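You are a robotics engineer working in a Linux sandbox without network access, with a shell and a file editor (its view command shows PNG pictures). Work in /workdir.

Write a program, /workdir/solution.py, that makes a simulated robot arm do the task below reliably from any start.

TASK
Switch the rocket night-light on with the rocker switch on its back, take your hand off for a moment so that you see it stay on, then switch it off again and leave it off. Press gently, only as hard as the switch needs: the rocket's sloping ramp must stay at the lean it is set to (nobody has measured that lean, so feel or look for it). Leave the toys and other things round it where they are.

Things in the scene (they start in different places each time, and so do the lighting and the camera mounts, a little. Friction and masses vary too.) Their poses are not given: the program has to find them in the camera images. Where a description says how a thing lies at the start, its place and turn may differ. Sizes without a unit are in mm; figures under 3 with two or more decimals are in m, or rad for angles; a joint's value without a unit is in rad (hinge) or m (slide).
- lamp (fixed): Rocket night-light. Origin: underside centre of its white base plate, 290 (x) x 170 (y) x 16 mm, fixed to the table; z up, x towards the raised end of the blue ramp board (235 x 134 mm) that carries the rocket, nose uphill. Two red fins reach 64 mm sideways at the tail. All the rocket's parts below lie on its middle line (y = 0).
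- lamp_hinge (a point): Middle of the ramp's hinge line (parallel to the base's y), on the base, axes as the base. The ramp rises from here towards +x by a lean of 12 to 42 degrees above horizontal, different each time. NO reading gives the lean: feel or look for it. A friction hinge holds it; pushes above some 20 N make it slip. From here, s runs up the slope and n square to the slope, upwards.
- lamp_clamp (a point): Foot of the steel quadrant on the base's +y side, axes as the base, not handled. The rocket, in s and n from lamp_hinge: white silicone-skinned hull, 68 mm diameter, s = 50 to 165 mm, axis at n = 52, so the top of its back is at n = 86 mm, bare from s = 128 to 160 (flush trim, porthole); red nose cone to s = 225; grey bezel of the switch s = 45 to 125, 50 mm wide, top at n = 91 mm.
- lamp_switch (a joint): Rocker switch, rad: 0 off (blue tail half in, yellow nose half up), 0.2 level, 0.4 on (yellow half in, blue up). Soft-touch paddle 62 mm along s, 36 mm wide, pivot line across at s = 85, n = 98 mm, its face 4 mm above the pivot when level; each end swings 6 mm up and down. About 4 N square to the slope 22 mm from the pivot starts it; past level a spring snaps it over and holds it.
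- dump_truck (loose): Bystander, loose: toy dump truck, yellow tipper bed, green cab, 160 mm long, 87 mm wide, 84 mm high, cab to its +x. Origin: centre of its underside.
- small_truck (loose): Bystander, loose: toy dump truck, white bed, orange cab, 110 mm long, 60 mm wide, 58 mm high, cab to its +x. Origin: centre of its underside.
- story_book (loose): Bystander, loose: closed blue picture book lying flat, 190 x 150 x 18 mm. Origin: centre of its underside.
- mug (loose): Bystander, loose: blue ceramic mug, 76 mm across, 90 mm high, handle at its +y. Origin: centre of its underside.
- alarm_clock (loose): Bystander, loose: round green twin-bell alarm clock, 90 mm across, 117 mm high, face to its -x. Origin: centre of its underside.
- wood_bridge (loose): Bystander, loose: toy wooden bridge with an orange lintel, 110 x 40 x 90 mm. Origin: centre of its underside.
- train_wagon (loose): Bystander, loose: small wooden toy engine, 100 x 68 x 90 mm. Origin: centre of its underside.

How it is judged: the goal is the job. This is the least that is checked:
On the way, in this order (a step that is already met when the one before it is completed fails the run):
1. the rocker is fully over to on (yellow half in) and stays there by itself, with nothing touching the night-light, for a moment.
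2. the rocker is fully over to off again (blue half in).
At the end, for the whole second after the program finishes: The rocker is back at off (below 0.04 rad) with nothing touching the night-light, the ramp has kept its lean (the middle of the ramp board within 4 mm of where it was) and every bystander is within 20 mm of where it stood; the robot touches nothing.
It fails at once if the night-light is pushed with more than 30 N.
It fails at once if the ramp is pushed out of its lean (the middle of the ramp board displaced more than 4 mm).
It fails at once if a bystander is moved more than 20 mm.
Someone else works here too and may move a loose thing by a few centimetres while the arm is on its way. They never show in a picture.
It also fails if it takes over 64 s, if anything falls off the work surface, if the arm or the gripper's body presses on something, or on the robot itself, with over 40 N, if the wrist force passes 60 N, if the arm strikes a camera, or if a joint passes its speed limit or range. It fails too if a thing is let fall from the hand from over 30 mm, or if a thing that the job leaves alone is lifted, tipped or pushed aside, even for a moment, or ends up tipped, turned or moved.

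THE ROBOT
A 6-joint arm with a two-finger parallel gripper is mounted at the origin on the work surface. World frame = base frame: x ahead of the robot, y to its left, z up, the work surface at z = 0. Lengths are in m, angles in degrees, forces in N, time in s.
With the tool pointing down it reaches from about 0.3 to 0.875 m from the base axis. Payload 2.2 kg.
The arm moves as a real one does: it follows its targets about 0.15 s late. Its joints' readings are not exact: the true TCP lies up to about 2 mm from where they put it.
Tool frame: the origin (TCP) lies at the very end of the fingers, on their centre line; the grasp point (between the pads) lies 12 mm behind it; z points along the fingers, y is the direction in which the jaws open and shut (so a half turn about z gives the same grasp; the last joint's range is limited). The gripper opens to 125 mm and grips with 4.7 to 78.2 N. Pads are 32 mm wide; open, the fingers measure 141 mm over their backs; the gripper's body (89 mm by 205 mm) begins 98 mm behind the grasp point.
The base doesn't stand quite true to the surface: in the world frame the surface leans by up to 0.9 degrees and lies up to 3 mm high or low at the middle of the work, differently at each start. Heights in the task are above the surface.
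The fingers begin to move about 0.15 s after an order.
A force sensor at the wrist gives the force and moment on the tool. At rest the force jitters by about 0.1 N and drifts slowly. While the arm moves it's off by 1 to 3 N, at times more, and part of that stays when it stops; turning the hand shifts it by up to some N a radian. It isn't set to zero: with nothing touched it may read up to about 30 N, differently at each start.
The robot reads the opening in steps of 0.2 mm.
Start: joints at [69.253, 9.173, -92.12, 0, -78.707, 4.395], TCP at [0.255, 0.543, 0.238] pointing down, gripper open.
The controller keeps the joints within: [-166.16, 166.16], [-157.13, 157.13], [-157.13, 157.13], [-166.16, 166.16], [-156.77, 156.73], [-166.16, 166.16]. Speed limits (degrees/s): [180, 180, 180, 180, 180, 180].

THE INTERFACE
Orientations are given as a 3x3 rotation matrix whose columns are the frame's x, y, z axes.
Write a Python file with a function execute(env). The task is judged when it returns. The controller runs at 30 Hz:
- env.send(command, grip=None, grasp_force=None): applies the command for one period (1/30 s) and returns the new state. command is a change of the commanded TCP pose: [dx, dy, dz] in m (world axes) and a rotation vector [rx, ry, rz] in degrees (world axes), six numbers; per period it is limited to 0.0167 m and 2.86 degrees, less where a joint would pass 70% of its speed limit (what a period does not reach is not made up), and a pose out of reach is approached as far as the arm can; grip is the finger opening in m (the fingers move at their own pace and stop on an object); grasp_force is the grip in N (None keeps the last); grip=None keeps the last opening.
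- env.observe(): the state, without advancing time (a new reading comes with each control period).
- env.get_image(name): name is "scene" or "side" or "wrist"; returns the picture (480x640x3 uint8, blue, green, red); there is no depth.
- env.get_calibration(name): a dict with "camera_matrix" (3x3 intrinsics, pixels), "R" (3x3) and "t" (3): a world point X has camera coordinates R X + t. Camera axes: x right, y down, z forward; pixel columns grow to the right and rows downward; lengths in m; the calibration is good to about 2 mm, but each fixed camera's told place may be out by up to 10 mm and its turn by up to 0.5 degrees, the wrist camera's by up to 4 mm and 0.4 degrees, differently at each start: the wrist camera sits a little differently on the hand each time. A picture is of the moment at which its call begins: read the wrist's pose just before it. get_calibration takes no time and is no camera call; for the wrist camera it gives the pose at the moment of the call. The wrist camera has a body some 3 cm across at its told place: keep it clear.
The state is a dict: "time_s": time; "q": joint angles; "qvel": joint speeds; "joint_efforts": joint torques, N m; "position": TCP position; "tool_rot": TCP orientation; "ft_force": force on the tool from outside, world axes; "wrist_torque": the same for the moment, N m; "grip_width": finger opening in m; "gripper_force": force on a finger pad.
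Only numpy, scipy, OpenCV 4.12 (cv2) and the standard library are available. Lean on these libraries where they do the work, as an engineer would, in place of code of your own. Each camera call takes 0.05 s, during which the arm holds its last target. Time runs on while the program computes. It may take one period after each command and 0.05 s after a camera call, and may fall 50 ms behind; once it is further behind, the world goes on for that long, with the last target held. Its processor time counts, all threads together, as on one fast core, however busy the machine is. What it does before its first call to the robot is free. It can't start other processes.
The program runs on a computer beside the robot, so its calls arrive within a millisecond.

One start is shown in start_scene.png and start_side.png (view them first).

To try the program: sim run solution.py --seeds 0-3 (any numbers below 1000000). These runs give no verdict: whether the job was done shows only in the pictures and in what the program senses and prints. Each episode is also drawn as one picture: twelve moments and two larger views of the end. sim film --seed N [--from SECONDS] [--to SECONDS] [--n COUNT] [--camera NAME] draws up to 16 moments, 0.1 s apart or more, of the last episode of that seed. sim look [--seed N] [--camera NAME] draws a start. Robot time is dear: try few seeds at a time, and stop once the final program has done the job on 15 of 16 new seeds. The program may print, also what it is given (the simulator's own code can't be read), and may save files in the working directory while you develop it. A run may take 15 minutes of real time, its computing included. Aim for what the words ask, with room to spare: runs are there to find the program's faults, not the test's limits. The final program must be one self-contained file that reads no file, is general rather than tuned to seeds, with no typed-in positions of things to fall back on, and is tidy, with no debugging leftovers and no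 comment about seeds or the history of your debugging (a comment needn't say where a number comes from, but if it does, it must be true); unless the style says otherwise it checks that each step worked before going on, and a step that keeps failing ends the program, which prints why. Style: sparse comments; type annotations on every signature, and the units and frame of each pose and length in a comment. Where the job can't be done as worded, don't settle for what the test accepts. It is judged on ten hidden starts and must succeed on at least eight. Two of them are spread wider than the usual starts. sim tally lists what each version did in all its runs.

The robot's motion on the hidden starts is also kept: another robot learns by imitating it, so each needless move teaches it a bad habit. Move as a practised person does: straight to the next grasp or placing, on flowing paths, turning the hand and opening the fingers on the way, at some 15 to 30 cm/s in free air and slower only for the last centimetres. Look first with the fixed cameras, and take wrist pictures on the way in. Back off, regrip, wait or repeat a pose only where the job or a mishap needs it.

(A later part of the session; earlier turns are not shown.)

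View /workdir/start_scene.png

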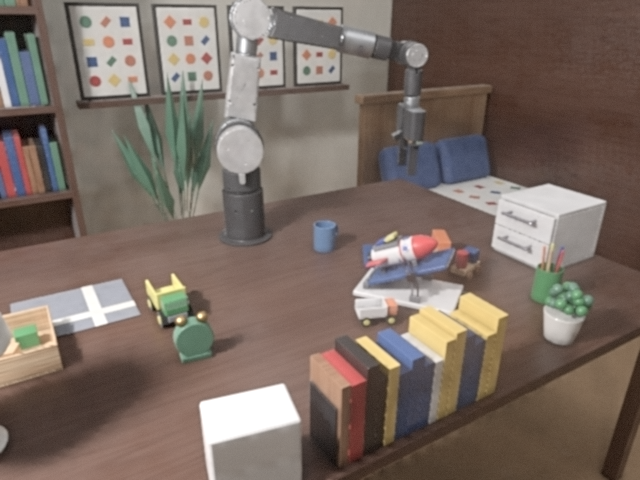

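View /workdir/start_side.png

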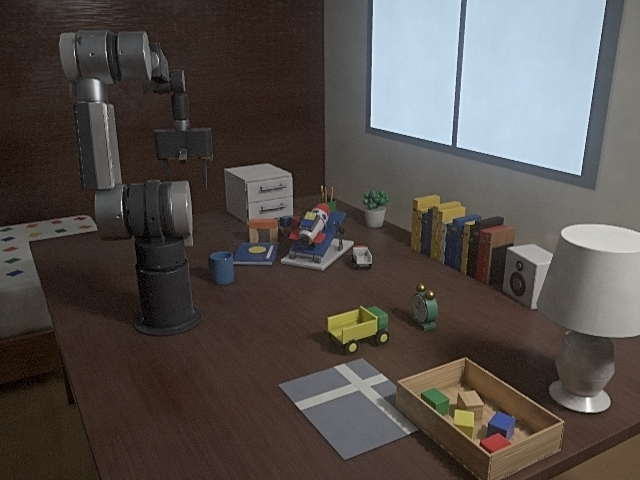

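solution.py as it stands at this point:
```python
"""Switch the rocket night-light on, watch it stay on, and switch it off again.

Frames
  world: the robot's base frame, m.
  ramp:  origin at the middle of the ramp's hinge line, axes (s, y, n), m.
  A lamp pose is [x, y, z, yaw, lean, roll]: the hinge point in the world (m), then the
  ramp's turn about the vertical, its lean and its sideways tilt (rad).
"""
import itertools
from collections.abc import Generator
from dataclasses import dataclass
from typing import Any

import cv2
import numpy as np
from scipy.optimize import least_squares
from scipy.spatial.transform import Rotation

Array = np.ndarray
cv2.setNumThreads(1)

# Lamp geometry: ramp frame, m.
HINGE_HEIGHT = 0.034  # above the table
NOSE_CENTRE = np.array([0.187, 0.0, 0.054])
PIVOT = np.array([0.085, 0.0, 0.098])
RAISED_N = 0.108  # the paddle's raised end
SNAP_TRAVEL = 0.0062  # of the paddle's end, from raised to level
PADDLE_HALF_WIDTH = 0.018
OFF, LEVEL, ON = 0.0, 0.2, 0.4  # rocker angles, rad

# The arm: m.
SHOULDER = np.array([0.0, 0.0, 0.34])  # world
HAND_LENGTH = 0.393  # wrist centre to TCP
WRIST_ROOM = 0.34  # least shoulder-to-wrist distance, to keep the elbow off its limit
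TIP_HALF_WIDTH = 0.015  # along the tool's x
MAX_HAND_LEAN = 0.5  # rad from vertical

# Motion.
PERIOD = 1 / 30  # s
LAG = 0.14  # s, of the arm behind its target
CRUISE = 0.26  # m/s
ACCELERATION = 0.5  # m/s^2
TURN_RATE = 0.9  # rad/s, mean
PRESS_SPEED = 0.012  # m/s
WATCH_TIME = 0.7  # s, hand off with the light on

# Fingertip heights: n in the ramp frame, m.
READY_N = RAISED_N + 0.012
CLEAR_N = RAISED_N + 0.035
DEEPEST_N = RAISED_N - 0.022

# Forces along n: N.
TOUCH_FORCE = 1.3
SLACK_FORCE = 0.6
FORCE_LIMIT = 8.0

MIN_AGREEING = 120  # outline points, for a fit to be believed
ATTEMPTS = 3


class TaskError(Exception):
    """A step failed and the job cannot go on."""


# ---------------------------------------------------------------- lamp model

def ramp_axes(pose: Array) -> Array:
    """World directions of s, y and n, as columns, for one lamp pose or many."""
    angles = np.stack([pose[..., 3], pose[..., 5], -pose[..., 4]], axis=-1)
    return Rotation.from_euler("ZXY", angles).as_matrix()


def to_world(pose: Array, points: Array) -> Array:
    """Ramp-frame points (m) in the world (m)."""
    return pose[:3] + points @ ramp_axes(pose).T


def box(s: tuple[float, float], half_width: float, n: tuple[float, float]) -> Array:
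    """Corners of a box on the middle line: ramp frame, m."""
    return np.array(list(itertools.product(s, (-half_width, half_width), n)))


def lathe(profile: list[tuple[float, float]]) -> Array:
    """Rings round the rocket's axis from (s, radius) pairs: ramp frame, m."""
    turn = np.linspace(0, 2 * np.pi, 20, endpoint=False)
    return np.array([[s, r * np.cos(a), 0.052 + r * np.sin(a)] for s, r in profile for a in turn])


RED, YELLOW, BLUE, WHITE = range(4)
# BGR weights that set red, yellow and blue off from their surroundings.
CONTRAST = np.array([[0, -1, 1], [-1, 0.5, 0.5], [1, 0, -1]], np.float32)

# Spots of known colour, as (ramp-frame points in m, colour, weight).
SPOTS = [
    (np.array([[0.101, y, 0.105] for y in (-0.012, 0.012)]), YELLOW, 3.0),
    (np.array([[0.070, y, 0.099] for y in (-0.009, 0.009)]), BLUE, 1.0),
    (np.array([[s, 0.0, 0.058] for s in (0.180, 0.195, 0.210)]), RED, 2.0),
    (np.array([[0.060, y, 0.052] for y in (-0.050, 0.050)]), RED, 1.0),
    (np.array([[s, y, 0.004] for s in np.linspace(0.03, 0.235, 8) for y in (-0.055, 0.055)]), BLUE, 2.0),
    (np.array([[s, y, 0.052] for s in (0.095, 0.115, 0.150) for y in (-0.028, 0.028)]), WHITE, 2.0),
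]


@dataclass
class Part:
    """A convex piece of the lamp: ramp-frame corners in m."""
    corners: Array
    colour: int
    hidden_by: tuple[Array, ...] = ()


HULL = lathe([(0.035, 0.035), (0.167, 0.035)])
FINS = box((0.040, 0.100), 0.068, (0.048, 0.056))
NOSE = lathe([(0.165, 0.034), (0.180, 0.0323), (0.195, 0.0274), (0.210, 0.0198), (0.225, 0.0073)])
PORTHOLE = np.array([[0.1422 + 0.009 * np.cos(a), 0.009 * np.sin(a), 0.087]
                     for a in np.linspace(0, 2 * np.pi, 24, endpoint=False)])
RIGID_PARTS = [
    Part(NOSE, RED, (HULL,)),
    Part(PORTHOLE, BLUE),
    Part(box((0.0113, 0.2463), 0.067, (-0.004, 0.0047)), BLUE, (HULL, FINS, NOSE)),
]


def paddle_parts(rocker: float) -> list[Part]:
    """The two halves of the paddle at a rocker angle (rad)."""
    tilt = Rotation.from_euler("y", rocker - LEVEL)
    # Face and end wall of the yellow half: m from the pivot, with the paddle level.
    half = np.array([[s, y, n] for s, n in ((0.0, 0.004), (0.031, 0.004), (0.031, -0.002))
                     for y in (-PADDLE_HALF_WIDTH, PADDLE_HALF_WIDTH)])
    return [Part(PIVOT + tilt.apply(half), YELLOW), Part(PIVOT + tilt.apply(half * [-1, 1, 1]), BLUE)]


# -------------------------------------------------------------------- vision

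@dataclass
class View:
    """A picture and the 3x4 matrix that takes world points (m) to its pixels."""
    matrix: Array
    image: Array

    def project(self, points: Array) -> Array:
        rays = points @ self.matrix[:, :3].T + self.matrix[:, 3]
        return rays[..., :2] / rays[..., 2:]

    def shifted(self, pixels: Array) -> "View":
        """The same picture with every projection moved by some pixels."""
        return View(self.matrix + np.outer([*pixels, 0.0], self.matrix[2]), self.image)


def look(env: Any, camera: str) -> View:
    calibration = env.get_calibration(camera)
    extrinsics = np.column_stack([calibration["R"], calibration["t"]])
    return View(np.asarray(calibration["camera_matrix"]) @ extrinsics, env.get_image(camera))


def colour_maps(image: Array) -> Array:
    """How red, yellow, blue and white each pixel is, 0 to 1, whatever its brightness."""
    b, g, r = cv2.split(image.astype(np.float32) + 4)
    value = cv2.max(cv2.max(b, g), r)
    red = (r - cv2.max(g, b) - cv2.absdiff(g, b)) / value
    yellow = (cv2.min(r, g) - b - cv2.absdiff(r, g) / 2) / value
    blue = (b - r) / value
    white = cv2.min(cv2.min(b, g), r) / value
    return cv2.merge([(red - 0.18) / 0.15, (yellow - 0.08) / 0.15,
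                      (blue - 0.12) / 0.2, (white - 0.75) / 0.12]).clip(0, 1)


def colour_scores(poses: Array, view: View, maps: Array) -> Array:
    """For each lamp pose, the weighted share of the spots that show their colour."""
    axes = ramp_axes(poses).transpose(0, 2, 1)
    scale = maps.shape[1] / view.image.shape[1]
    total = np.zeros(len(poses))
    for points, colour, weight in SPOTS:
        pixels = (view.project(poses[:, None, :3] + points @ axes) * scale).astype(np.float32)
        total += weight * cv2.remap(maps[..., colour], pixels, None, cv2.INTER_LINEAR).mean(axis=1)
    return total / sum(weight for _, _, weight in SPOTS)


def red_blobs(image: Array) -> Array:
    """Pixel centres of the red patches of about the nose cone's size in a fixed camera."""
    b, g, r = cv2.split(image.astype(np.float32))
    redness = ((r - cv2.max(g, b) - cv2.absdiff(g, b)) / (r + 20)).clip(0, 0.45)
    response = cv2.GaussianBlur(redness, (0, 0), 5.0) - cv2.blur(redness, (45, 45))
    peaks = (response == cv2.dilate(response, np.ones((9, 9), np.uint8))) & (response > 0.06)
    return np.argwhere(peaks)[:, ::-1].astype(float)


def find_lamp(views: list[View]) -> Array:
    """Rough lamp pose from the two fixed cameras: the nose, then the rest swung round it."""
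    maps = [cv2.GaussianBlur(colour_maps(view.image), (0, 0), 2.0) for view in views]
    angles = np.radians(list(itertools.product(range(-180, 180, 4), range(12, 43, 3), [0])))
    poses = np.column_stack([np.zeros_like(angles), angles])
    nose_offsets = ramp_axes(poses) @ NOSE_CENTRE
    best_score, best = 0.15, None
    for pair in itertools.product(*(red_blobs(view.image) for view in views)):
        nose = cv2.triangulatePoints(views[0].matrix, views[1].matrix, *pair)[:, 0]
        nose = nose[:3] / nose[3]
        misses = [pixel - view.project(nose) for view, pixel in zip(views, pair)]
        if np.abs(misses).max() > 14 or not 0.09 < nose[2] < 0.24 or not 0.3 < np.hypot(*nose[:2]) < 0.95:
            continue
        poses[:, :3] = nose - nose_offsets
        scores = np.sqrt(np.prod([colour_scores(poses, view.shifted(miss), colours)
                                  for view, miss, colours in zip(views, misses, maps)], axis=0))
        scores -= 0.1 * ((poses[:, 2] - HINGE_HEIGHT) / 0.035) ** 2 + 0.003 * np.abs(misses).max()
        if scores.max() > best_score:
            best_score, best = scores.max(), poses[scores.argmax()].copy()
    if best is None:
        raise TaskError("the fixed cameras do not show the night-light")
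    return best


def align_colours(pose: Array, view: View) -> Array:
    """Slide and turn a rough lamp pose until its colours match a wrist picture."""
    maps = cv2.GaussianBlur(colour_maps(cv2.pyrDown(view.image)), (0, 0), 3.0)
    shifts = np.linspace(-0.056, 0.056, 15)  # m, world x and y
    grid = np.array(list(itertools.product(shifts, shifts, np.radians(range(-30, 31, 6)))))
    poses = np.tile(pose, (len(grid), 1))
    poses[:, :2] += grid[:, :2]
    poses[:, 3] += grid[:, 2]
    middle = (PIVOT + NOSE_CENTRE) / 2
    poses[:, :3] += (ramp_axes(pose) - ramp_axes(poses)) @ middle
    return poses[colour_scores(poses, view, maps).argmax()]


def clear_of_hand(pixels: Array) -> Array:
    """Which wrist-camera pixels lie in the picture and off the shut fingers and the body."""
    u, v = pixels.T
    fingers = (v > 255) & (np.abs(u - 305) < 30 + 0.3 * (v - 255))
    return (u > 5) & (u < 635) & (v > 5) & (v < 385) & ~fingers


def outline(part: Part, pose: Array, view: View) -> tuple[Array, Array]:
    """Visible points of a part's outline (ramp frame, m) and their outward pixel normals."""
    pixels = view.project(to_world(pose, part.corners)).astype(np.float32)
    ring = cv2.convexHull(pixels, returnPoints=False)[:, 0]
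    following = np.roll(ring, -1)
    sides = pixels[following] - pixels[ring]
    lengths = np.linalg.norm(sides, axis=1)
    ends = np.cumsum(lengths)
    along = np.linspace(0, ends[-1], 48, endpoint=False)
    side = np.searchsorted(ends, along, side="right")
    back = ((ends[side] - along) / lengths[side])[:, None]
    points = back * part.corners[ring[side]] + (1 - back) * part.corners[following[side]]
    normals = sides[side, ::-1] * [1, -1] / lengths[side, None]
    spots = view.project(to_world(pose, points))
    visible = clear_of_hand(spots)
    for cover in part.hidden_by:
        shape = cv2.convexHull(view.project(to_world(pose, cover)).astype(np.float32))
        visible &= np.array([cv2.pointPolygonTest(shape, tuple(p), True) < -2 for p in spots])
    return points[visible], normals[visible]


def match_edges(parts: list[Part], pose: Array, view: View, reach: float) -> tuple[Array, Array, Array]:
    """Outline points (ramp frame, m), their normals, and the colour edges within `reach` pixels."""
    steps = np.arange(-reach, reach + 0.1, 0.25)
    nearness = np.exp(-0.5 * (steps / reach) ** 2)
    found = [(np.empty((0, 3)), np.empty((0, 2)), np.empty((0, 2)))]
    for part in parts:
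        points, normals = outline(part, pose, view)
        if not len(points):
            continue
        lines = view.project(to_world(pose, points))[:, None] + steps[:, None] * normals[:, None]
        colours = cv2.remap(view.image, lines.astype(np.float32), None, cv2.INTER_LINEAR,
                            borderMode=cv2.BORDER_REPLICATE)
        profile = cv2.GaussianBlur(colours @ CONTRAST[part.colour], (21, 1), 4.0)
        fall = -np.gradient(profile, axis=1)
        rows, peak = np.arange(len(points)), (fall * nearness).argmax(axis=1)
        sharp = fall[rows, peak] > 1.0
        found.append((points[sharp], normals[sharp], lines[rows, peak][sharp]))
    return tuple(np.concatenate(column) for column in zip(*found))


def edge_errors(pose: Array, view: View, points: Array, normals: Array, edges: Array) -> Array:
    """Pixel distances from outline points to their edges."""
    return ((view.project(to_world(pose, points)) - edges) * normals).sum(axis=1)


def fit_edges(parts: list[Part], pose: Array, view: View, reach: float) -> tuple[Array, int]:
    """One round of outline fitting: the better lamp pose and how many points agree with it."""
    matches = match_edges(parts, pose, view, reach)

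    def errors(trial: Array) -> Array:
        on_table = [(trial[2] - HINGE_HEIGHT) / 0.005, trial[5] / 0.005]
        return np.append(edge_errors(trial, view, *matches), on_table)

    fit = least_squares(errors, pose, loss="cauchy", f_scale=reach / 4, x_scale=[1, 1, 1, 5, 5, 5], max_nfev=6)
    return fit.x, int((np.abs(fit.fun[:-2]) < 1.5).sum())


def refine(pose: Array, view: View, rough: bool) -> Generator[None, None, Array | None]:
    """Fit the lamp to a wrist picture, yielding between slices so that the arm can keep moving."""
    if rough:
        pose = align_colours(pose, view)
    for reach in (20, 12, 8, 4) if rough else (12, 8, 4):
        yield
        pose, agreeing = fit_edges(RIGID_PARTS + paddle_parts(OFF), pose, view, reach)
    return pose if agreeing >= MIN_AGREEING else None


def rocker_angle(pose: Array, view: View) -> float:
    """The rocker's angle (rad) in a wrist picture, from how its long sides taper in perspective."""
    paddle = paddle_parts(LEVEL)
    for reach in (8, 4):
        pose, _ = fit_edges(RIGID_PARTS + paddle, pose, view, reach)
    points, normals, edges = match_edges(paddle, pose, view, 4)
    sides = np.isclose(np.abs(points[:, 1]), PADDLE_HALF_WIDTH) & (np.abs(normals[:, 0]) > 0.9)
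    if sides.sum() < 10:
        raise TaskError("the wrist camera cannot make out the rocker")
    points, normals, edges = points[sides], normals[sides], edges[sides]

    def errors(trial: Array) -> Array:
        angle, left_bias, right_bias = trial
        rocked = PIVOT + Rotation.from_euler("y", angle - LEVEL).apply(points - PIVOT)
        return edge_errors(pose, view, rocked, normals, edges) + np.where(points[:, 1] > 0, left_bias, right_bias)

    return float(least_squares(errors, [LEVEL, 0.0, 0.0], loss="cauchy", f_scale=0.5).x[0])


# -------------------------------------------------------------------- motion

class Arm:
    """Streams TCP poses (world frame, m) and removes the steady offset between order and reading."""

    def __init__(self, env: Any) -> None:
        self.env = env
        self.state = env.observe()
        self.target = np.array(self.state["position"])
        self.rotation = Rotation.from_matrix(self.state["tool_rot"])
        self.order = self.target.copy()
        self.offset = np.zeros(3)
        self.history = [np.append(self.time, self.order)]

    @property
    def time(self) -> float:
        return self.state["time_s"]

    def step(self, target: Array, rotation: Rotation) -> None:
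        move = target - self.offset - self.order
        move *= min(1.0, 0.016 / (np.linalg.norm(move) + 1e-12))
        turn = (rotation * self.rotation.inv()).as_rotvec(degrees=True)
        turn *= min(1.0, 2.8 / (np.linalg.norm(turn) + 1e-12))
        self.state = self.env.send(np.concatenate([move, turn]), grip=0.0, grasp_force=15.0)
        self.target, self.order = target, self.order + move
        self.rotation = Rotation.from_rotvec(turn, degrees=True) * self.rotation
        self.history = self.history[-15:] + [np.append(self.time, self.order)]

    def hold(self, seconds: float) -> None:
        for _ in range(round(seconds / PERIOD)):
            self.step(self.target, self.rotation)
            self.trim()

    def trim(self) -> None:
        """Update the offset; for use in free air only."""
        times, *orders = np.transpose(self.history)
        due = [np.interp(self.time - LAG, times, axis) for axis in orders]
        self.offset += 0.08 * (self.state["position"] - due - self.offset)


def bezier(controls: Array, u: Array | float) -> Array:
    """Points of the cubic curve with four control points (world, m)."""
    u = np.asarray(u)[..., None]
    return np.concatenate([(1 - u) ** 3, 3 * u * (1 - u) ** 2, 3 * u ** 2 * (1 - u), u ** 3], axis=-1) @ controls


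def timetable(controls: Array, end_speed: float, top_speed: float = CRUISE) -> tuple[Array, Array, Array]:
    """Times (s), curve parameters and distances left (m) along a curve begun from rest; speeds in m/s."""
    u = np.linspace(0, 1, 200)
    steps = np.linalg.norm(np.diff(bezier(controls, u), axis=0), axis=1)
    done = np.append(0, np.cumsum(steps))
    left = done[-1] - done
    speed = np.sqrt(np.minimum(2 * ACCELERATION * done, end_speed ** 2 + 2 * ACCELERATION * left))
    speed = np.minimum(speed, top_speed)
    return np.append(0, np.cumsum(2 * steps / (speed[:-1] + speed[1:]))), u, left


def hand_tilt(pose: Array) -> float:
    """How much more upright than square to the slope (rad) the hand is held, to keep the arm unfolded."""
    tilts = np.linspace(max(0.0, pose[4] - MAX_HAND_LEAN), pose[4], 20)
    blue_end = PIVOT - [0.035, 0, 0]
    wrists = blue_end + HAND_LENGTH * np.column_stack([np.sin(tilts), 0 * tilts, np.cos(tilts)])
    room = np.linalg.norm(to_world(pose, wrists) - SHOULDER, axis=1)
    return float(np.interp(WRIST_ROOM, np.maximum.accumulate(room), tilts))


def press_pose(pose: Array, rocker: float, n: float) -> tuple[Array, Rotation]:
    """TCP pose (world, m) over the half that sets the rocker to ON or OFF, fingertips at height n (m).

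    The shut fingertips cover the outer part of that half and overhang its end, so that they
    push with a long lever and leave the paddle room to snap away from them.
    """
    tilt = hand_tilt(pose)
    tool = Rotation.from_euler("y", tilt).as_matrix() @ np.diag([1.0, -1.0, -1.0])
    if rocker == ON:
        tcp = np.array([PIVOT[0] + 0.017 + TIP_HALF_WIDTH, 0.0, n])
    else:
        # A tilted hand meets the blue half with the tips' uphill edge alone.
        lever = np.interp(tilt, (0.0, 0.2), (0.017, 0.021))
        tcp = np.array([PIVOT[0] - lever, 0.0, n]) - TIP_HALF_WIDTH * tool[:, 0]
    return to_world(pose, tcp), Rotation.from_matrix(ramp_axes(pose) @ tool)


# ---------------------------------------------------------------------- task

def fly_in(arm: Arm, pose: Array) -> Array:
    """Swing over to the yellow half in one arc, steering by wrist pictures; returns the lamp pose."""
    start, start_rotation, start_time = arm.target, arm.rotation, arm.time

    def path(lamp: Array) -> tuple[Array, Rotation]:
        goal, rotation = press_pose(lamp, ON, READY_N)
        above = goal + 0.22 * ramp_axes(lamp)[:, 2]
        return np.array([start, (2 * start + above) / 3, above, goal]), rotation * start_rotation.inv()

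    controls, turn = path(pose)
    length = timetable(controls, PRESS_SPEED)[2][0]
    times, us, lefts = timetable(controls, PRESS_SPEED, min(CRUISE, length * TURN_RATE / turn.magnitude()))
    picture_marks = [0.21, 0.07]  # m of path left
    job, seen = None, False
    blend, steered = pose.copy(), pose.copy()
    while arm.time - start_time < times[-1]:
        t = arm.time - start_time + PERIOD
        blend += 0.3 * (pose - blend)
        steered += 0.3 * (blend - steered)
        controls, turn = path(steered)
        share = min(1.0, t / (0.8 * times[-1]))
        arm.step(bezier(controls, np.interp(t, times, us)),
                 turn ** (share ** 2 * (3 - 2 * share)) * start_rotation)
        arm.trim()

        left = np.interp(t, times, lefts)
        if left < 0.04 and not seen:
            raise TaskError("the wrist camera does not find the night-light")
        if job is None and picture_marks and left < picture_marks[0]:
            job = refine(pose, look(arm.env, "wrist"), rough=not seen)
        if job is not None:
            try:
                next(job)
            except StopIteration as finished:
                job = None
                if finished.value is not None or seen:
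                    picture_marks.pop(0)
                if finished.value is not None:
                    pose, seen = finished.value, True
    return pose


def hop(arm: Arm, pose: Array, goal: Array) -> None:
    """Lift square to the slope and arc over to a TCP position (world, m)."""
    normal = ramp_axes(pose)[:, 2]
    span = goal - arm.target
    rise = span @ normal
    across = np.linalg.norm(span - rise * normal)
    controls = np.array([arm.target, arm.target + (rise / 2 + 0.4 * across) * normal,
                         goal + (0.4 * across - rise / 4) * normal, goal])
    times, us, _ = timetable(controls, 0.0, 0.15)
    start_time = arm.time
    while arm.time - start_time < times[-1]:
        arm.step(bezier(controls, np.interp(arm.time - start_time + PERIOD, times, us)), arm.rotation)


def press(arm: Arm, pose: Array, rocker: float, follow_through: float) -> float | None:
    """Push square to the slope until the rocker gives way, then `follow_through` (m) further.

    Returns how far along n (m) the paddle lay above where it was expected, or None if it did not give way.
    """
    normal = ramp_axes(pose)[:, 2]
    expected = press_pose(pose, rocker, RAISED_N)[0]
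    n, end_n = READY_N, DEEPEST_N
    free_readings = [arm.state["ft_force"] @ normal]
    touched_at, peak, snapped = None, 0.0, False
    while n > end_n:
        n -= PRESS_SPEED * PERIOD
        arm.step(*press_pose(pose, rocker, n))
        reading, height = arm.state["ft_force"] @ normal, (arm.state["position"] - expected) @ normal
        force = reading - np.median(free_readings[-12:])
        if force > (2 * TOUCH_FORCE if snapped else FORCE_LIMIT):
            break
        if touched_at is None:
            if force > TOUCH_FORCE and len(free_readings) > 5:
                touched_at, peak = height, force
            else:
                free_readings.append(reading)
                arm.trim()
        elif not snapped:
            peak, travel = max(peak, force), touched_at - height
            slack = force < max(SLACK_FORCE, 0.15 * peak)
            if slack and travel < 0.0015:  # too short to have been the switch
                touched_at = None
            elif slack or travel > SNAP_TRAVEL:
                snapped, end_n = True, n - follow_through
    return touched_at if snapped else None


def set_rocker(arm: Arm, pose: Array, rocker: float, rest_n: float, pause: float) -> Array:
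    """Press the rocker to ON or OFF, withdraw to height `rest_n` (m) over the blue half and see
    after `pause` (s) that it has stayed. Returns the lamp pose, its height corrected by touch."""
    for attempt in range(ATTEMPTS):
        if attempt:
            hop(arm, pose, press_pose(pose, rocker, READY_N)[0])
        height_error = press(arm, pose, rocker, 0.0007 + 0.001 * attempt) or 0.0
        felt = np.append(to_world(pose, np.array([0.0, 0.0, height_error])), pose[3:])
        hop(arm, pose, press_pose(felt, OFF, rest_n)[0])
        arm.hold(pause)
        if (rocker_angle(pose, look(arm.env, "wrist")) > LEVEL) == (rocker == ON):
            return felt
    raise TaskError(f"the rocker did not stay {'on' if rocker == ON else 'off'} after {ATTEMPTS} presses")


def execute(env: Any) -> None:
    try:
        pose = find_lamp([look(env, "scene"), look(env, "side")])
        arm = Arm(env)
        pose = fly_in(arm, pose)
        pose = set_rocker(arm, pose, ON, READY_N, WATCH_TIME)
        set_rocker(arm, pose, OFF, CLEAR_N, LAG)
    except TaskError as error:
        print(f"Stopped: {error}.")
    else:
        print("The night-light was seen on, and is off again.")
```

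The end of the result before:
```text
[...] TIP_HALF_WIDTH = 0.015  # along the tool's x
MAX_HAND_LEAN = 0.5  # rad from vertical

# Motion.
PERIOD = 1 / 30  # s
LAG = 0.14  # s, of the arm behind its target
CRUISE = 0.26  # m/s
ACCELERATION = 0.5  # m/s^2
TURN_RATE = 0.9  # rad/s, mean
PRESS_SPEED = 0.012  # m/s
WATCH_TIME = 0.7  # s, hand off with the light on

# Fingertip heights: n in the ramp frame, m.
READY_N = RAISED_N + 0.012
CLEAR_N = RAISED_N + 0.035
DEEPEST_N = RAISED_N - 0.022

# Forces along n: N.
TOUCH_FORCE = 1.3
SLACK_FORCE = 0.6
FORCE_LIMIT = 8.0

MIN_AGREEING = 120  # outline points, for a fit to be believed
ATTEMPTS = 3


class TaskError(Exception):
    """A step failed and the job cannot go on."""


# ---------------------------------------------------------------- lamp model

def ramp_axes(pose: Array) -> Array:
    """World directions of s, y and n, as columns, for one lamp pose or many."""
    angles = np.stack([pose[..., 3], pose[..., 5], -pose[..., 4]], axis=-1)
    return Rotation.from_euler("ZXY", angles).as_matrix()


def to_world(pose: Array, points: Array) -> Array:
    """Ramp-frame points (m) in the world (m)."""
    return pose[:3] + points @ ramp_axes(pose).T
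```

```bash
cd /workdir; python3 -c "
import pickle,numpy as np
np.set_printoptions(linewidth=220)
for f in ('297826','309808'):
    d=pickle.load(open(f'data/r_{f}.pkl','rb')); L=d['log'][:120]; T=np.array([s['time_s'] for s,_ in L]); P=np.array([s['position'] for s,_ in L]); C=np.array([t for _,t in L])
    print(T[:3],(np.linalg.norm(C[:5]-P[0],axis=1)*1000).round(1)); print((np.linalg.norm(np.diff(P,axis=0),axis=1)/np.diff(T)*100).round().astype(int)); print(np.array([abs(s['qvel']).max() for s,_ in L]).round().astype(int)); print([(i,round(g,2)) for i,g in enumerate(np.diff(T)) if g>.035])
"
```

```text
[0.475  0.5083 0.5417] [0.9 1.9 2.8 4.6 7. ]
[ 0  1  1  3  4  5  5  7  9 11 12 14 16 17 19 21 22 24 25 25 26 26 26 26 26 26 26 26 26 26 26 26 26 26 26 26 26 26 26 26 26 26 26 26 26 26 26 26 26 26 26 26 26 26 26 26 26 26 26 27 27 26 26 26 26 19 15 21 30 32 29 29 29
 28 28 28 27 27 26 24 19 16 22 25 24 23 20 17 14 12 11  9  8  6  5  4  3  2  2  2  2  2  1  1  1  1  1  1  1  2  3  3  2  2  2  1  1  1  1]
[ 0  0  1  2  4  6  8 10 12 15 17 20 22 24 26 29 31 33 34 36 36 37 37 38 38 38 38 38 38 38 38 38 38 38 38 37 37 37 37 36 36 35 35 34 34 33 32 31 31 30 29 28 29 30 31 33 34 36 37 38 40 41 43 44 45 37 30 37 52 60 60 62 72
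 80 85 86 84 80 74 67 40 36 34 36 37 34 30 26 22 19 17 15 13 10  9  7  5  4  3  3  3  2  2  2  2  2  2  2  2  2  2  2  2  2  2  1  2  2  2  2]
[(64, np.float64(0.08)), (79, np.float64(0.08))]
[0.7167 0.75   0.7833] [0.8 1.6 2.6 4.4 7. ]
[ 0  0  1  2  4  6  7  8  9 11 12 14 15 17 19 20 22 23 24 25 25 26 26 26 26 26 26 26 26 26 26 26 26 26 26 26 26 26 26 26 26 26 26 26 26 26 26 26 25 19 16 23 30 33 31 28 27 26 26 26 26 26 25 19 16 20 25 27 26 23 19 16 14
 13 11  9  7  5  4  3  2  2  2  1  1  1  1  1  1  1  2  3  3  3  2  2  2  1  1  1  1  1  1  1  1  1  1  1  1  1  1  1  1  1  1  1  1  0  1]
[ 0  0  1  3  6  8 10 13 15 18 20 23 25 27 29 30 32 34 35 37 39 41 43 45 46 48 49 50 52 53 53 54 55 55 55 55 55 55 55 54 53 52 52 50 49 47 46 44 42 29 29 34 34 33 35 40 43 44 44 41 36 32 30 21 16 17 24 23 21 19 17 17 15
 13 11  9  8  6  5  4  3  2  2  2  1  2  2  2  2  2  2  2  2  2  2  1  1  1  1  1  1  1  1  1  1  1  1  1  1  1  1  1  1  1  1  1  1  1  0  1]
[(48, np.float64(0.08)), (62, np.float64(0.08))]
```

```bash
cd /workdir; python3 - <<'E'
s=open('solution.py').read()
def rep(a,b):
    global s
    assert s.count(a)==1,a
    s=s.replace(a,b)
rep('''    for attempt in range(ATTEMPTS):
''','''    name = "on" if rocker == ON else "off"
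    for attempt in range(ATTEMPTS):
''')
rep('''        if (rocker_angle(pose, look(arm.env, "wrist")) > LEVEL) == (rocker == ON):
''','''        angle = rocker_angle(pose, look(arm.env, "wrist"))
        if (angle > LEVEL) == (rocker == ON):
            print(f"Rocker seen {name} ({angle:.2f} rad) after press {attempt + 1}.")
''')
rep("{'on' if rocker == ON else 'off'}","{name}")
rep('''    else:
        print("The night-light was seen on, and is off again.")
''','')
rep('''        pose = fly_in(arm, pose)
''','''        pose = fly_in(arm, pose)
        print(f"Night-light found; the ramp leans {np.degrees(pose[4]):.0f} degrees.")
''')
rep("HULL = lathe","# Shapes: ramp frame, m.\nHULL = lathe")
rep('''    def project(self, points: Array) -> Array:
''','''    def project(self, points: Array) -> Array:
        """Pixels of world points (m)."""
''')
rep('''rotation: Rotation) -> None:
''','''rotation: Rotation) -> None:
        """One control period towards a TCP pose (world, m), with the fingers shut."""
''')
rep('''    def path(lamp: Array) -> tuple[Array, Rotation]:
''','''    def path(lamp: Array) -> tuple[Array, Rotation]:
        """Control points (world, m) and the hand's whole turn, for a lamp pose."""
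''')
rep("    blend, steered = pose.copy(), pose.copy()\n","    blend, steered = pose.copy(), pose.copy()  # the lamp pose, smoothed once and twice\n")
rep("PIVOT - [0.035, 0, 0]","PIVOT - [0.035, 0, 0]  # ramp frame, m")
open('solution.py','w').write(s)
E
sed -n 76,600p solution.py; sim run solution.py --seeds 100-103
```

```text


def box(s: tuple[float, float], half_width: float, n: tuple[float, float]) -> Array:
    """Corners of a box on the middle line: ramp frame, m."""
    return np.array(list(itertools.product(s, (-half_width, half_width), n)))


def lathe(profile: list[tuple[float, float]]) -> Array:
    """Rings round the rocket's axis from (s, radius) pairs: ramp frame, m."""
    turn = np.linspace(0, 2 * np.pi, 20, endpoint=False)
    return np.array([[s, r * np.cos(a), 0.052 + r * np.sin(a)] for s, r in profile for a in turn])


RED, YELLOW, BLUE, WHITE = range(4)
# BGR weights that set red, yellow and blue off from their surroundings.
CONTRAST = np.array([[0, -1, 1], [-1, 0.5, 0.5], [1, 0, -1]], np.float32)

# Spots of known colour, as (ramp-frame points in m, colour, weight).
SPOTS = [
    (np.array([[0.101, y, 0.105] for y in (-0.012, 0.012)]), YELLOW, 3.0),
    (np.array([[0.070, y, 0.099] for y in (-0.009, 0.009)]), BLUE, 1.0),
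    (np.array([[s, 0.0, 0.058] for s in (0.180, 0.195, 0.210)]), RED, 2.0),
    (np.array([[0.060, y, 0.052] for y in (-0.050, 0.050)]), RED, 1.0),
    (np.array([[s, y, 0.004] for s in np.linspace(0.03, 0.235, 8) for y in (-0.055, 0.055)]), BLUE, 2.0),
    (np.array([[s, y, 0.052] for s in (0.095, 0.115, 0.150) for y in (-0.028, 0.028)]), WHITE, 2.0),
]


@dataclass
class Part:
    """A convex piece of the lamp: ramp-frame corners in m."""
    corners: Array
    colour: int
    hidden_by: tuple[Array, ...] = ()


# Shapes: ramp frame, m.
HULL = lathe([(0.035, 0.035), (0.167, 0.035)])
FINS = box((0.040, 0.100), 0.068, (0.048, 0.056))
NOSE = lathe([(0.165, 0.034), (0.180, 0.0323), (0.195, 0.0274), (0.210, 0.0198), (0.225, 0.0073)])
PORTHOLE = np.array([[0.1422 + 0.009 * np.cos(a), 0.009 * np.sin(a), 0.087]
                     for a in np.linspace(0, 2 * np.pi, 24, endpoint=False)])
RIGID_PARTS = [
    Part(NOSE, RED, (HULL,)),
    Part(PORTHOLE, BLUE),
    Part(box((0.0113, 0.2463), 0.067, (-0.004, 0.0047)), BLUE, (HULL, FINS, NOSE)),
]


def paddle_parts(rocker: float) -> list[Part]:
    """The two halves of the paddle at a rocker angle (rad)."""
    tilt = Rotation.from_euler("y", rocker - LEVEL)
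    # Face and end wall of the yellow half: m from the pivot, with the paddle level.
    half = np.array([[s, y, n] for s, n in ((0.0, 0.004), (0.031, 0.004), (0.031, -0.002))
                     for y in (-PADDLE_HALF_WIDTH, PADDLE_HALF_WIDTH)])
    return [Part(PIVOT + tilt.apply(half), YELLOW), Part(PIVOT + tilt.apply(half * [-1, 1, 1]), BLUE)]


# -------------------------------------------------------------------- vision

@dataclass
class View:
    """A picture and the 3x4 matrix that takes world points (m) to its pixels."""
    matrix: Array
    image: Array

    def project(self, points: Array) -> Array:
        """Pixels of world points (m)."""
        rays = points @ self.matrix[:, :3].T + self.matrix[:, 3]
        return rays[..., :2] / rays[..., 2:]

    def shifted(self, pixels: Array) -> "View":
        """The same picture with every projection moved by some pixels."""
        return View(self.matrix + np.outer([*pixels, 0.0], self.matrix[2]), self.image)


def look(env: Any, camera: str) -> View:
    calibration = env.get_calibration(camera)
    extrinsics = np.column_stack([calibration["R"], calibration["t"]])
    return View(np.asarray(calibration["camera_matrix"]) @ extrinsics, env.get_image(camera))


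def colour_maps(image: Array) -> Array:
    """How red, yellow, blue and white each pixel is, 0 to 1, whatever its brightness."""
    b, g, r = cv2.split(image.astype(np.float32) + 4)
    value = cv2.max(cv2.max(b, g), r)
    red = (r - cv2.max(g, b) - cv2.absdiff(g, b)) / value
    yellow = (cv2.min(r, g) - b - cv2.absdiff(r, g) / 2) / value
    blue = (b - r) / value
    white = cv2.min(cv2.min(b, g), r) / value
    return cv2.merge([(red - 0.18) / 0.15, (yellow - 0.08) / 0.15,
                      (blue - 0.12) / 0.2, (white - 0.75) / 0.12]).clip(0, 1)


def colour_scores(poses: Array, view: View, maps: Array) -> Array:
    """For each lamp pose, the weighted share of the spots that show their colour."""
    axes = ramp_axes(poses).transpose(0, 2, 1)
    scale = maps.shape[1] / view.image.shape[1]
    total = np.zeros(len(poses))
    for points, colour, weight in SPOTS:
        pixels = (view.project(poses[:, None, :3] + points @ axes) * scale).astype(np.float32)
        total += weight * cv2.remap(maps[..., colour], pixels, None, cv2.INTER_LINEAR).mean(axis=1)
    return total / sum(weight for _, _, weight in SPOTS)


def red_blobs(image: Array) -> Array:
    """Pixel centres of the red patches of about the nose cone's size in a fixed camera."""
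    b, g, r = cv2.split(image.astype(np.float32))
    redness = ((r - cv2.max(g, b) - cv2.absdiff(g, b)) / (r + 20)).clip(0, 0.45)
    response = cv2.GaussianBlur(redness, (0, 0), 5.0) - cv2.blur(redness, (45, 45))
    peaks = (response == cv2.dilate(response, np.ones((9, 9), np.uint8))) & (response > 0.06)
    return np.argwhere(peaks)[:, ::-1].astype(float)


def find_lamp(views: list[View]) -> Array:
    """Rough lamp pose from the two fixed cameras: the nose, then the rest swung round it."""
    maps = [cv2.GaussianBlur(colour_maps(view.image), (0, 0), 2.0) for view in views]
    angles = np.radians(list(itertools.product(range(-180, 180, 4), range(12, 43, 3), [0])))
    poses = np.column_stack([np.zeros_like(angles), angles])
    nose_offsets = ramp_axes(poses) @ NOSE_CENTRE
    best_score, best = 0.15, None
    for pair in itertools.product(*(red_blobs(view.image) for view in views)):
        nose = cv2.triangulatePoints(views[0].matrix, views[1].matrix, *pair)[:, 0]
        nose = nose[:3] / nose[3]
        misses = [pixel - view.project(nose) for view, pixel in zip(views, pair)]
        if np.abs(misses).max() > 14 or not 0.09 < nose[2] < 0.24 or not 0.3 < np.hypot(*nose[:2]) < 0.95:
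            continue
        poses[:, :3] = nose - nose_offsets
        scores = np.sqrt(np.prod([colour_scores(poses, view.shifted(miss), colours)
                                  for view, miss, colours in zip(views, misses, maps)], axis=0))
        scores -= 0.1 * ((poses[:, 2] - HINGE_HEIGHT) / 0.035) ** 2 + 0.003 * np.abs(misses).max()
        if scores.max() > best_score:
            best_score, best = scores.max(), poses[scores.argmax()].copy()
    if best is None:
        raise TaskError("the fixed cameras do not show the night-light")
    return best


def align_colours(pose: Array, view: View) -> Array:
    """Slide and turn a rough lamp pose until its colours match a wrist picture."""
    maps = cv2.GaussianBlur(colour_maps(cv2.pyrDown(view.image)), (0, 0), 3.0)
    shifts = np.linspace(-0.056, 0.056, 15)  # m, world x and y
    grid = np.array(list(itertools.product(shifts, shifts, np.radians(range(-30, 31, 6)))))
    poses = np.tile(pose, (len(grid), 1))
    poses[:, :2] += grid[:, :2]
    poses[:, 3] += grid[:, 2]
    middle = (PIVOT + NOSE_CENTRE) / 2
    poses[:, :3] += (ramp_axes(pose) - ramp_axes(poses)) @ middle
    return poses[colour_scores(poses, view, maps).argmax()]


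def clear_of_hand(pixels: Array) -> Array:
    """Which wrist-camera pixels lie in the picture and off the shut fingers and the body."""
    u, v = pixels.T
    fingers = (v > 255) & (np.abs(u - 305) < 30 + 0.3 * (v - 255))
    return (u > 5) & (u < 635) & (v > 5) & (v < 385) & ~fingers


def outline(part: Part, pose: Array, view: View) -> tuple[Array, Array]:
    """Visible points of a part's outline (ramp frame, m) and their outward pixel normals."""
    pixels = view.project(to_world(pose, part.corners)).astype(np.float32)
    ring = cv2.convexHull(pixels, returnPoints=False)[:, 0]
    following = np.roll(ring, -1)
    sides = pixels[following] - pixels[ring]
    lengths = np.linalg.norm(sides, axis=1)
    ends = np.cumsum(lengths)
    along = np.linspace(0, ends[-1], 48, endpoint=False)
    side = np.searchsorted(ends, along, side="right")
    back = ((ends[side] - along) / lengths[side])[:, None]
    points = back * part.corners[ring[side]] + (1 - back) * part.corners[following[side]]
    normals = sides[side, ::-1] * [1, -1] / lengths[side, None]
    spots = view.project(to_world(pose, points))
    visible = clear_of_hand(spots)
    for cover in part.hidden_by:
        shape = cv2.convexHull(view.project(to_world(pose, cover)).astype(np.float32))
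        visible &= np.array([cv2.pointPolygonTest(shape, tuple(p), True) < -2 for p in spots])
    return points[visible], normals[visible]


def match_edges(parts: list[Part], pose: Array, view: View, reach: float) -> tuple[Array, Array, Array]:
    """Outline points (ramp frame, m), their normals, and the colour edges within `reach` pixels."""
    steps = np.arange(-reach, reach + 0.1, 0.25)
    nearness = np.exp(-0.5 * (steps / reach) ** 2)
    found = [(np.empty((0, 3)), np.empty((0, 2)), np.empty((0, 2)))]
    for part in parts:
        points, normals = outline(part, pose, view)
        if not len(points):
            continue
        lines = view.project(to_world(pose, points))[:, None] + steps[:, None] * normals[:, None]
        colours = cv2.remap(view.image, lines.astype(np.float32), None, cv2.INTER_LINEAR,
                            borderMode=cv2.BORDER_REPLICATE)
        profile = cv2.GaussianBlur(colours @ CONTRAST[part.colour], (21, 1), 4.0)
        fall = -np.gradient(profile, axis=1)
        rows, peak = np.arange(len(points)), (fall * nearness).argmax(axis=1)
        sharp = fall[rows, peak] > 1.0
        found.append((points[sharp], normals[sharp], lines[rows, peak][sharp]))
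    return tuple(np.concatenate(column) for column in zip(*found))


def edge_errors(pose: Array, view: View, points: Array, normals: Array, edges: Array) -> Array:
    """Pixel distances from outline points to their edges."""
    return ((view.project(to_world(pose, points)) - edges) * normals).sum(axis=1)


def fit_edges(parts: list[Part], pose: Array, view: View, reach: float) -> tuple[Array, int]:
    """One round of outline fitting: the better lamp pose and how many points agree with it."""
    matches = match_edges(parts, pose, view, reach)

    def errors(trial: Array) -> Array:
        on_table = [(trial[2] - HINGE_HEIGHT) / 0.005, trial[5] / 0.005]
        return np.append(edge_errors(trial, view, *matches), on_table)

    fit = least_squares(errors, pose, loss="cauchy", f_scale=reach / 4, x_scale=[1, 1, 1, 5, 5, 5], max_nfev=6)
    return fit.x, int((np.abs(fit.fun[:-2]) < 1.5).sum())


def refine(pose: Array, view: View, rough: bool) -> Generator[None, None, Array | None]:
    """Fit the lamp to a wrist picture, yielding between slices so that the arm can keep moving."""
    if rough:
        pose = align_colours(pose, view)
    for reach in (20, 12, 8, 4) if rough else (12, 8, 4):
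        yield
        pose, agreeing = fit_edges(RIGID_PARTS + paddle_parts(OFF), pose, view, reach)
    return pose if agreeing >= MIN_AGREEING else None


def rocker_angle(pose: Array, view: View) -> float:
    """The rocker's angle (rad) in a wrist picture, from how its long sides taper in perspective."""
    paddle = paddle_parts(LEVEL)
    for reach in (8, 4):
        pose, _ = fit_edges(RIGID_PARTS + paddle, pose, view, reach)
    points, normals, edges = match_edges(paddle, pose, view, 4)
    sides = np.isclose(np.abs(points[:, 1]), PADDLE_HALF_WIDTH) & (np.abs(normals[:, 0]) > 0.9)
    if sides.sum() < 10:
        raise TaskError("the wrist camera cannot make out the rocker")
    points, normals, edges = points[sides], normals[sides], edges[sides]

    def errors(trial: Array) -> Array:
        angle, left_bias, right_bias = trial
        rocked = PIVOT + Rotation.from_euler("y", angle - LEVEL).apply(points - PIVOT)
        return edge_errors(pose, view, rocked, normals, edges) + np.where(points[:, 1] > 0, left_bias, right_bias)

    return float(least_squares(errors, [LEVEL, 0.0, 0.0], loss="cauchy", f_scale=0.5).x[0])


# -------------------------------------------------------------------- motion

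class Arm:
    """Streams TCP poses (world frame, m) and removes the steady offset between order and reading."""

    def __init__(self, env: Any) -> None:
        self.env = env
        self.state = env.observe()
        self.target = np.array(self.state["position"])
        self.rotation = Rotation.from_matrix(self.state["tool_rot"])
        self.order = self.target.copy()
        self.offset = np.zeros(3)
        self.history = [np.append(self.time, self.order)]

    @property
    def time(self) -> float:
        return self.state["time_s"]

    def step(self, target: Array, rotation: Rotation) -> None:
        """One control period towards a TCP pose (world, m), with the fingers shut."""
        move = target - self.offset - self.order
        move *= min(1.0, 0.016 / (np.linalg.norm(move) + 1e-12))
        turn = (rotation * self.rotation.inv()).as_rotvec(degrees=True)
        turn *= min(1.0, 2.8 / (np.linalg.norm(turn) + 1e-12))
        self.state = self.env.send(np.concatenate([move, turn]), grip=0.0, grasp_force=15.0)
        self.target, self.order = target, self.order + move
        self.rotation = Rotation.from_rotvec(turn, degrees=True) * self.rotation
        self.history = self.history[-15:] + [np.append(self.time, self.order)]

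    def hold(self, seconds: float) -> None:
        for _ in range(round(seconds / PERIOD)):
            self.step(self.target, self.rotation)
            self.trim()

    def trim(self) -> None:
        """Update the offset; for use in free air only."""
        times, *orders = np.transpose(self.history)
        due = [np.interp(self.time - LAG, times, axis) for axis in orders]
        self.offset += 0.08 * (self.state["position"] - due - self.offset)


def bezier(controls: Array, u: Array | float) -> Array:
    """Points of the cubic curve with four control points (world, m)."""
    u = np.asarray(u)[..., None]
    return np.concatenate([(1 - u) ** 3, 3 * u * (1 - u) ** 2, 3 * u ** 2 * (1 - u), u ** 3], axis=-1) @ controls


def timetable(controls: Array, end_speed: float, top_speed: float = CRUISE) -> tuple[Array, Array, Array]:
    """Times (s), curve parameters and distances left (m) along a curve begun from rest; speeds in m/s."""
    u = np.linspace(0, 1, 200)
    steps = np.linalg.norm(np.diff(bezier(controls, u), axis=0), axis=1)
    done = np.append(0, np.cumsum(steps))
    left = done[-1] - done
    speed = np.sqrt(np.minimum(2 * ACCELERATION * done, end_speed ** 2 + 2 * ACCELERATION * left))
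    speed = np.minimum(speed, top_speed)
    return np.append(0, np.cumsum(2 * steps / (speed[:-1] + speed[1:]))), u, left


def hand_tilt(pose: Array) -> float:
    """How much more upright than square to the slope (rad) the hand is held, to keep the arm unfolded."""
    tilts = np.linspace(max(0.0, pose[4] - MAX_HAND_LEAN), pose[4], 20)
    blue_end = PIVOT - [0.035, 0, 0]  # ramp frame, m
    wrists = blue_end + HAND_LENGTH * np.column_stack([np.sin(tilts), 0 * tilts, np.cos(tilts)])
    room = np.linalg.norm(to_world(pose, wrists) - SHOULDER, axis=1)
    return float(np.interp(WRIST_ROOM, np.maximum.accumulate(room), tilts))


def press_pose(pose: Array, rocker: float, n: float) -> tuple[Array, Rotation]:
    """TCP pose (world, m) over the half that sets the rocker to ON or OFF, fingertips at height n (m).

    The shut fingertips cover the outer part of that half and overhang its end, so that they
    push with a long lever and leave the paddle room to snap away from them.
    """
    tilt = hand_tilt(pose)
    tool = Rotation.from_euler("y", tilt).as_matrix() @ np.diag([1.0, -1.0, -1.0])
    if rocker == ON:
        tcp = np.array([PIVOT[0] + 0.017 + TIP_HALF_WIDTH, 0.0, n])
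    else:
        # A tilted hand meets the blue half with the tips' uphill edge alone.
        lever = np.interp(tilt, (0.0, 0.2), (0.017, 0.021))
        tcp = np.array([PIVOT[0] - lever, 0.0, n]) - TIP_HALF_WIDTH * tool[:, 0]
    return to_world(pose, tcp), Rotation.from_matrix(ramp_axes(pose) @ tool)


# ---------------------------------------------------------------------- task

def fly_in(arm: Arm, pose: Array) -> Array:
    """Swing over to the yellow half in one arc, steering by wrist pictures; returns the lamp pose."""
    start, start_rotation, start_time = arm.target, arm.rotation, arm.time

    def path(lamp: Array) -> tuple[Array, Rotation]:
        """Control points (world, m) and the hand's whole turn, for a lamp pose."""
        goal, rotation = press_pose(lamp, ON, READY_N)
        above = goal + 0.22 * ramp_axes(lamp)[:, 2]
        return np.array([start, (2 * start + above) / 3, above, goal]), rotation * start_rotation.inv()

    controls, turn = path(pose)
    length = timetable(controls, PRESS_SPEED)[2][0]
    times, us, lefts = timetable(controls, PRESS_SPEED, min(CRUISE, length * TURN_RATE / turn.magnitude()))
    picture_marks = [0.21, 0.07]  # m of path left
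    job, seen = None, False
    blend, steered = pose.copy(), pose.copy()  # the lamp pose, smoothed once and twice
    while arm.time - start_time < times[-1]:
        t = arm.time - start_time + PERIOD
        blend += 0.3 * (pose - blend)
        steered += 0.3 * (blend - steered)
        controls, turn = path(steered)
        share = min(1.0, t / (0.8 * times[-1]))
        arm.step(bezier(controls, np.interp(t, times, us)),
                 turn ** (share ** 2 * (3 - 2 * share)) * start_rotation)
        arm.trim()

        left = np.interp(t, times, lefts)
        if left < 0.04 and not seen:
            raise TaskError("the wrist camera does not find the night-light")
        if job is None and picture_marks and left < picture_marks[0]:
            job = refine(pose, look(arm.env, "wrist"), rough=not seen)
        if job is not None:
            try:
                next(job)
            except StopIteration as finished:
                job = None
                if finished.value is not None or seen:
                    picture_marks.pop(0)
                if finished.value is not None:
                    pose, seen = finished.value, True
    return pose


def hop(arm: Arm, pose: Array, goal: Array) -> None:
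    """Lift square to the slope and arc over to a TCP position (world, m)."""
    normal = ramp_axes(pose)[:, 2]
    span = goal - arm.target
    rise = span @ normal
    across = np.linalg.norm(span - rise * normal)
    controls = np.array([arm.target, arm.target + (rise / 2 + 0.4 * across) * normal,
                         goal + (0.4 * across - rise / 4) * normal, goal])
    times, us, _ = timetable(controls, 0.0, 0.15)
    start_time = arm.time
    while arm.time - start_time < times[-1]:
        arm.step(bezier(controls, np.interp(arm.time - start_time + PERIOD, times, us)), arm.rotation)


def press(arm: Arm, pose: Array, rocker: float, follow_through: float) -> float | None:
    """Push square to the slope until the rocker gives way, then `follow_through` (m) further.

    Returns how far along n (m) the paddle lay above where it was expected, or None if it did not give way.
    """
    normal = ramp_axes(pose)[:, 2]
    expected = press_pose(pose, rocker, RAISED_N)[0]
    n, end_n = READY_N, DEEPEST_N
    free_readings = [arm.state["ft_force"] @ normal]
    touched_at, peak, snapped = None, 0.0, False
    while n > end_n:
        n -= PRESS_SPEED * PERIOD
        arm.step(*press_pose(pose, rocker, n))
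        reading, height = arm.state["ft_force"] @ normal, (arm.state["position"] - expected) @ normal
        force = reading - np.median(free_readings[-12:])
        if force > (2 * TOUCH_FORCE if snapped else FORCE_LIMIT):
            break
        if touched_at is None:
            if force > TOUCH_FORCE and len(free_readings) > 5:
                touched_at, peak = height, force
            else:
                free_readings.append(reading)
                arm.trim()
        elif not snapped:
            peak, travel = max(peak, force), touched_at - height
            slack = force < max(SLACK_FORCE, 0.15 * peak)
            if slack and travel < 0.0015:  # too short to have been the switch
                touched_at = None
            elif slack or travel > SNAP_TRAVEL:
                snapped, end_n = True, n - follow_through
    return touched_at if snapped else None


def set_rocker(arm: Arm, pose: Array, rocker: float, rest_n: float, pause: float) -> Array:
    """Press the rocker to ON or OFF, withdraw to height `rest_n` (m) over the blue half and see
    after `pause` (s) that it has stayed. Returns the lamp pose, its height corrected by touch."""
    name = "on" if rocker == ON else "off"
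    for attempt in range(ATTEMPTS):
        if attempt:
            hop(arm, pose, press_pose(pose, rocker, READY_N)[0])
        height_error = press(arm, pose, rocker, 0.0007 + 0.001 * attempt) or 0.0
        felt = np.append(to_world(pose, np.array([0.0, 0.0, height_error])), pose[3:])
        hop(arm, pose, press_pose(felt, OFF, rest_n)[0])
        arm.hold(pause)
        angle = rocker_angle(pose, look(arm.env, "wrist"))
        if (angle > LEVEL) == (rocker == ON):
            print(f"Rocker seen {name} ({angle:.2f} rad) after press {attempt + 1}.")
            return felt
    raise TaskError(f"the rocker did not stay {name} after {ATTEMPTS} presses")


def execute(env: Any) -> None:
    try:
        pose = find_lamp([look(env, "scene"), look(env, "side")])
        arm = Arm(env)
        pose = fly_in(arm, pose)
        print(f"Night-light found; the ramp leans {np.degrees(pose[4]):.0f} degrees.")
        pose = set_rocker(arm, pose, ON, READY_N, WATCH_TIME)
        set_rocker(arm, pose, OFF, CLEAR_N, LAG)
    except TaskError as error:
        print(f"Stopped: {error}.")
seed 100: ran (10.75 s, 0.15 s of it while the program computed)
  peaks (forces smoothed over 0.04 s; joint_speed as a share of its limit): {'wrist_N': 3.89, 'joint_speed': 0.26}
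  printed:
    Night-light found; the ramp leans 40 degrees.
    Rocker seen on (0.33 rad) after press 1.
    Rocker seen off (0.04 rad) after press 1.
seed 101: ran (10.52 s, 0.12 s of it while the program computed)
  peaks (forces smoothed over 0.04 s; joint_speed as a share of its limit): {'wrist_N': 3.43, 'joint_speed': 0.44}
  printed:
    Night-light found; the ramp leans 21 degrees.
    Rocker seen on (0.33 rad) after press 1.
    Rocker seen off (0.06 rad) after press 1.
seed 102: ran (10.12 s, 0.12 s of it while the program computed)
  peaks (forces smoothed over 0.04 s; joint_speed as a share of its limit): {'wrist_N': 3.88, 'joint_speed': 0.31}
  printed:
    Night-light found; the ramp leans 32 degrees.
    Rocker seen on (0.33 rad) after press 1.
    Rocker seen off (0.11 rad) after press 1.
seed 103: ran (10.45 s, 0.15 s of it while the program computed)
  peaks (forces smoothed over 0.04 s; joint_speed as a share of its limit): {'wrist_N': 3.61, 'joint_speed': 0.3}
  printed:
    Night-light found; the ramp leans 38 degrees.
    Rocker seen on (0.32 rad) after press 1.
    Rocker seen off (0.11 rad) after press 1.
seed 100 drawn, picture: /workdir/pics/film_23_100.png
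seed 101 drawn, picture: /workdir/pics/film_23_101.png
seed 102 drawn, picture: /workdir/pics/film_23_102.png
seed 103 drawn, picture: /workdir/pics/film_23_103.png
4 run
```

View /workdir/pics/film_23_102.png

```bash
cd /workdir; sim run solution.py --seeds 104-109 | grep -v 'drawn\|printed'
```

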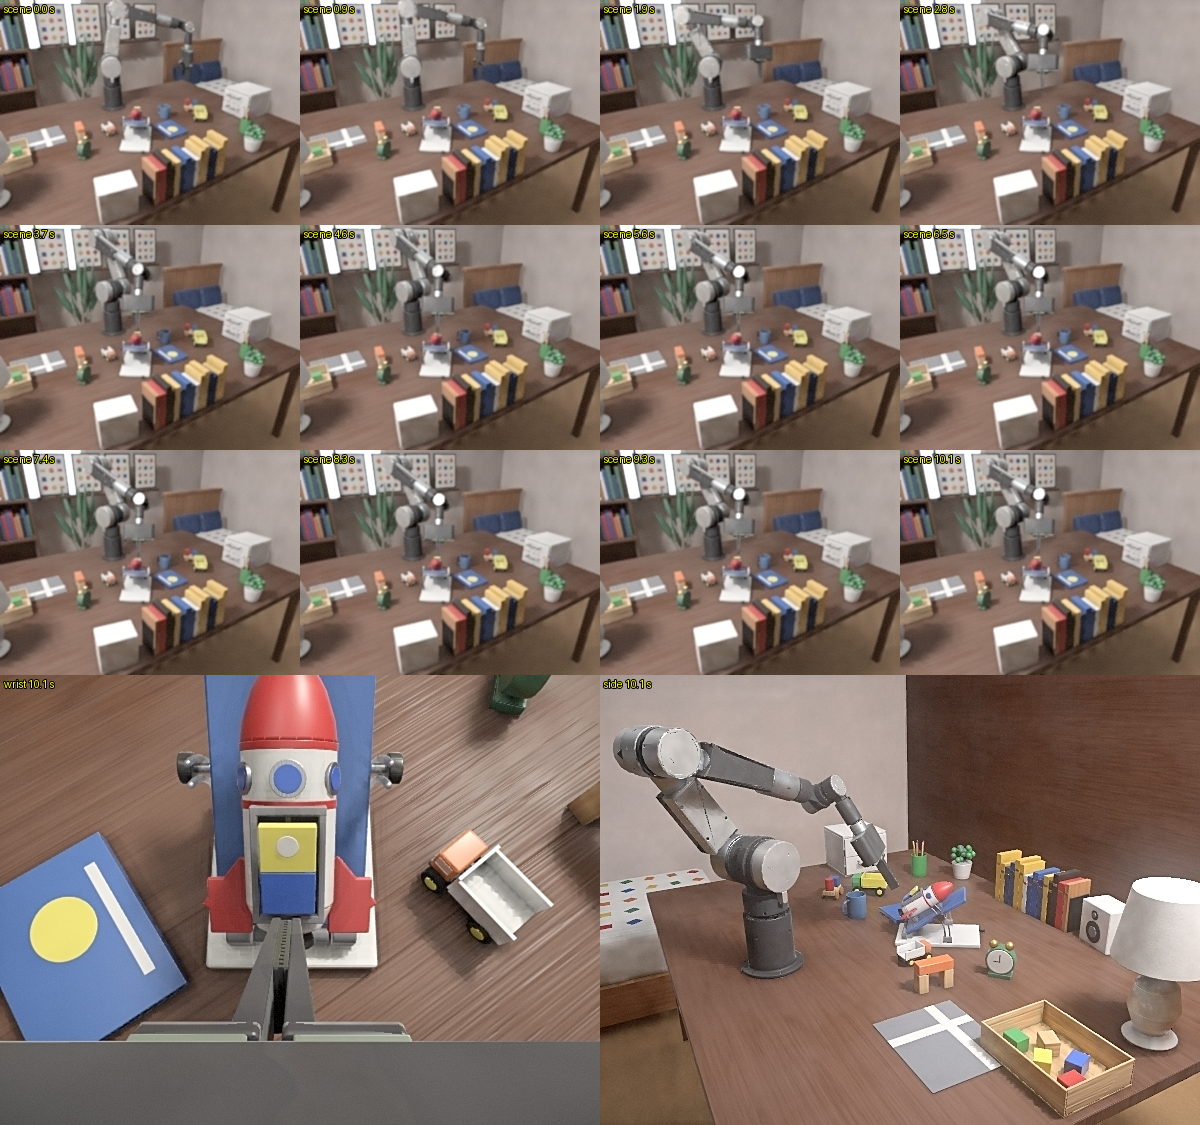

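```text
seed 104: ran (10.73 s, 0.23 s of it while the program computed)
  peaks (forces smoothed over 0.04 s; joint_speed as a share of its limit): {'wrist_N': 3.38, 'joint_speed': 0.44}
    Night-light found; the ramp leans 23 degrees.
    Rocker seen on (0.33 rad) after press 1.
    Rocker seen off (0.04 rad) after press 1.
seed 105: ran (11.07 s, 0.31 s of it while the program computed)
  peaks (forces smoothed over 0.04 s; joint_speed as a share of its limit): {'wrist_N': 3.55, 'joint_speed': 0.35}
    Night-light found; the ramp leans 29 degrees.
    Rocker seen on (0.33 rad) after press 1.
    Rocker seen off (0.08 rad) after press 1.
seed 106: ran (10.79 s, 0.19 s of it while the program computed)
  peaks (forces smoothed over 0.04 s; joint_speed as a share of its limit): {'wrist_N': 4.1, 'joint_speed': 0.25}
    Night-light found; the ramp leans 41 degrees.
    Rocker seen on (0.33 rad) after press 1.
    Rocker seen off (0.14 rad) after press 1.
seed 107: ran (10.37 s, 0.2 s of it while the program computed)
  peaks (forces smoothed over 0.04 s; joint_speed as a share of its limit): {'wrist_N': 3.52, 'joint_speed': 0.31}
    Night-light found; the ramp leans 26 degrees.
    Rocker seen on (0.35 rad) after press 1.
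    Rocker seen off (0.07 rad) after press 1.
seed 108: ran (10.11 s, 0.14 s of it while the program computed)
  peaks (forces smoothed over 0.04 s; joint_speed as a share of its limit): {'wrist_N': 3.8, 'joint_speed': 0.32}
    Night-light found; the ramp leans 20 degrees.
    Rocker seen on (0.35 rad) after press 1.
    Rocker seen off (0.05 rad) after press 1.
seed 109: ran (9.89 s, 0.09 s of it while the program computed)
  peaks (forces smoothed over 0.04 s; joint_speed as a share of its limit): {'wrist_N': 4.16, 'joint_speed': 0.27}
    Night-light found; the ramp leans 30 degrees.
    Rocker seen on (0.35 rad) after press 1.
    Rocker seen off (0.04 rad) after press 1.
6 run
```

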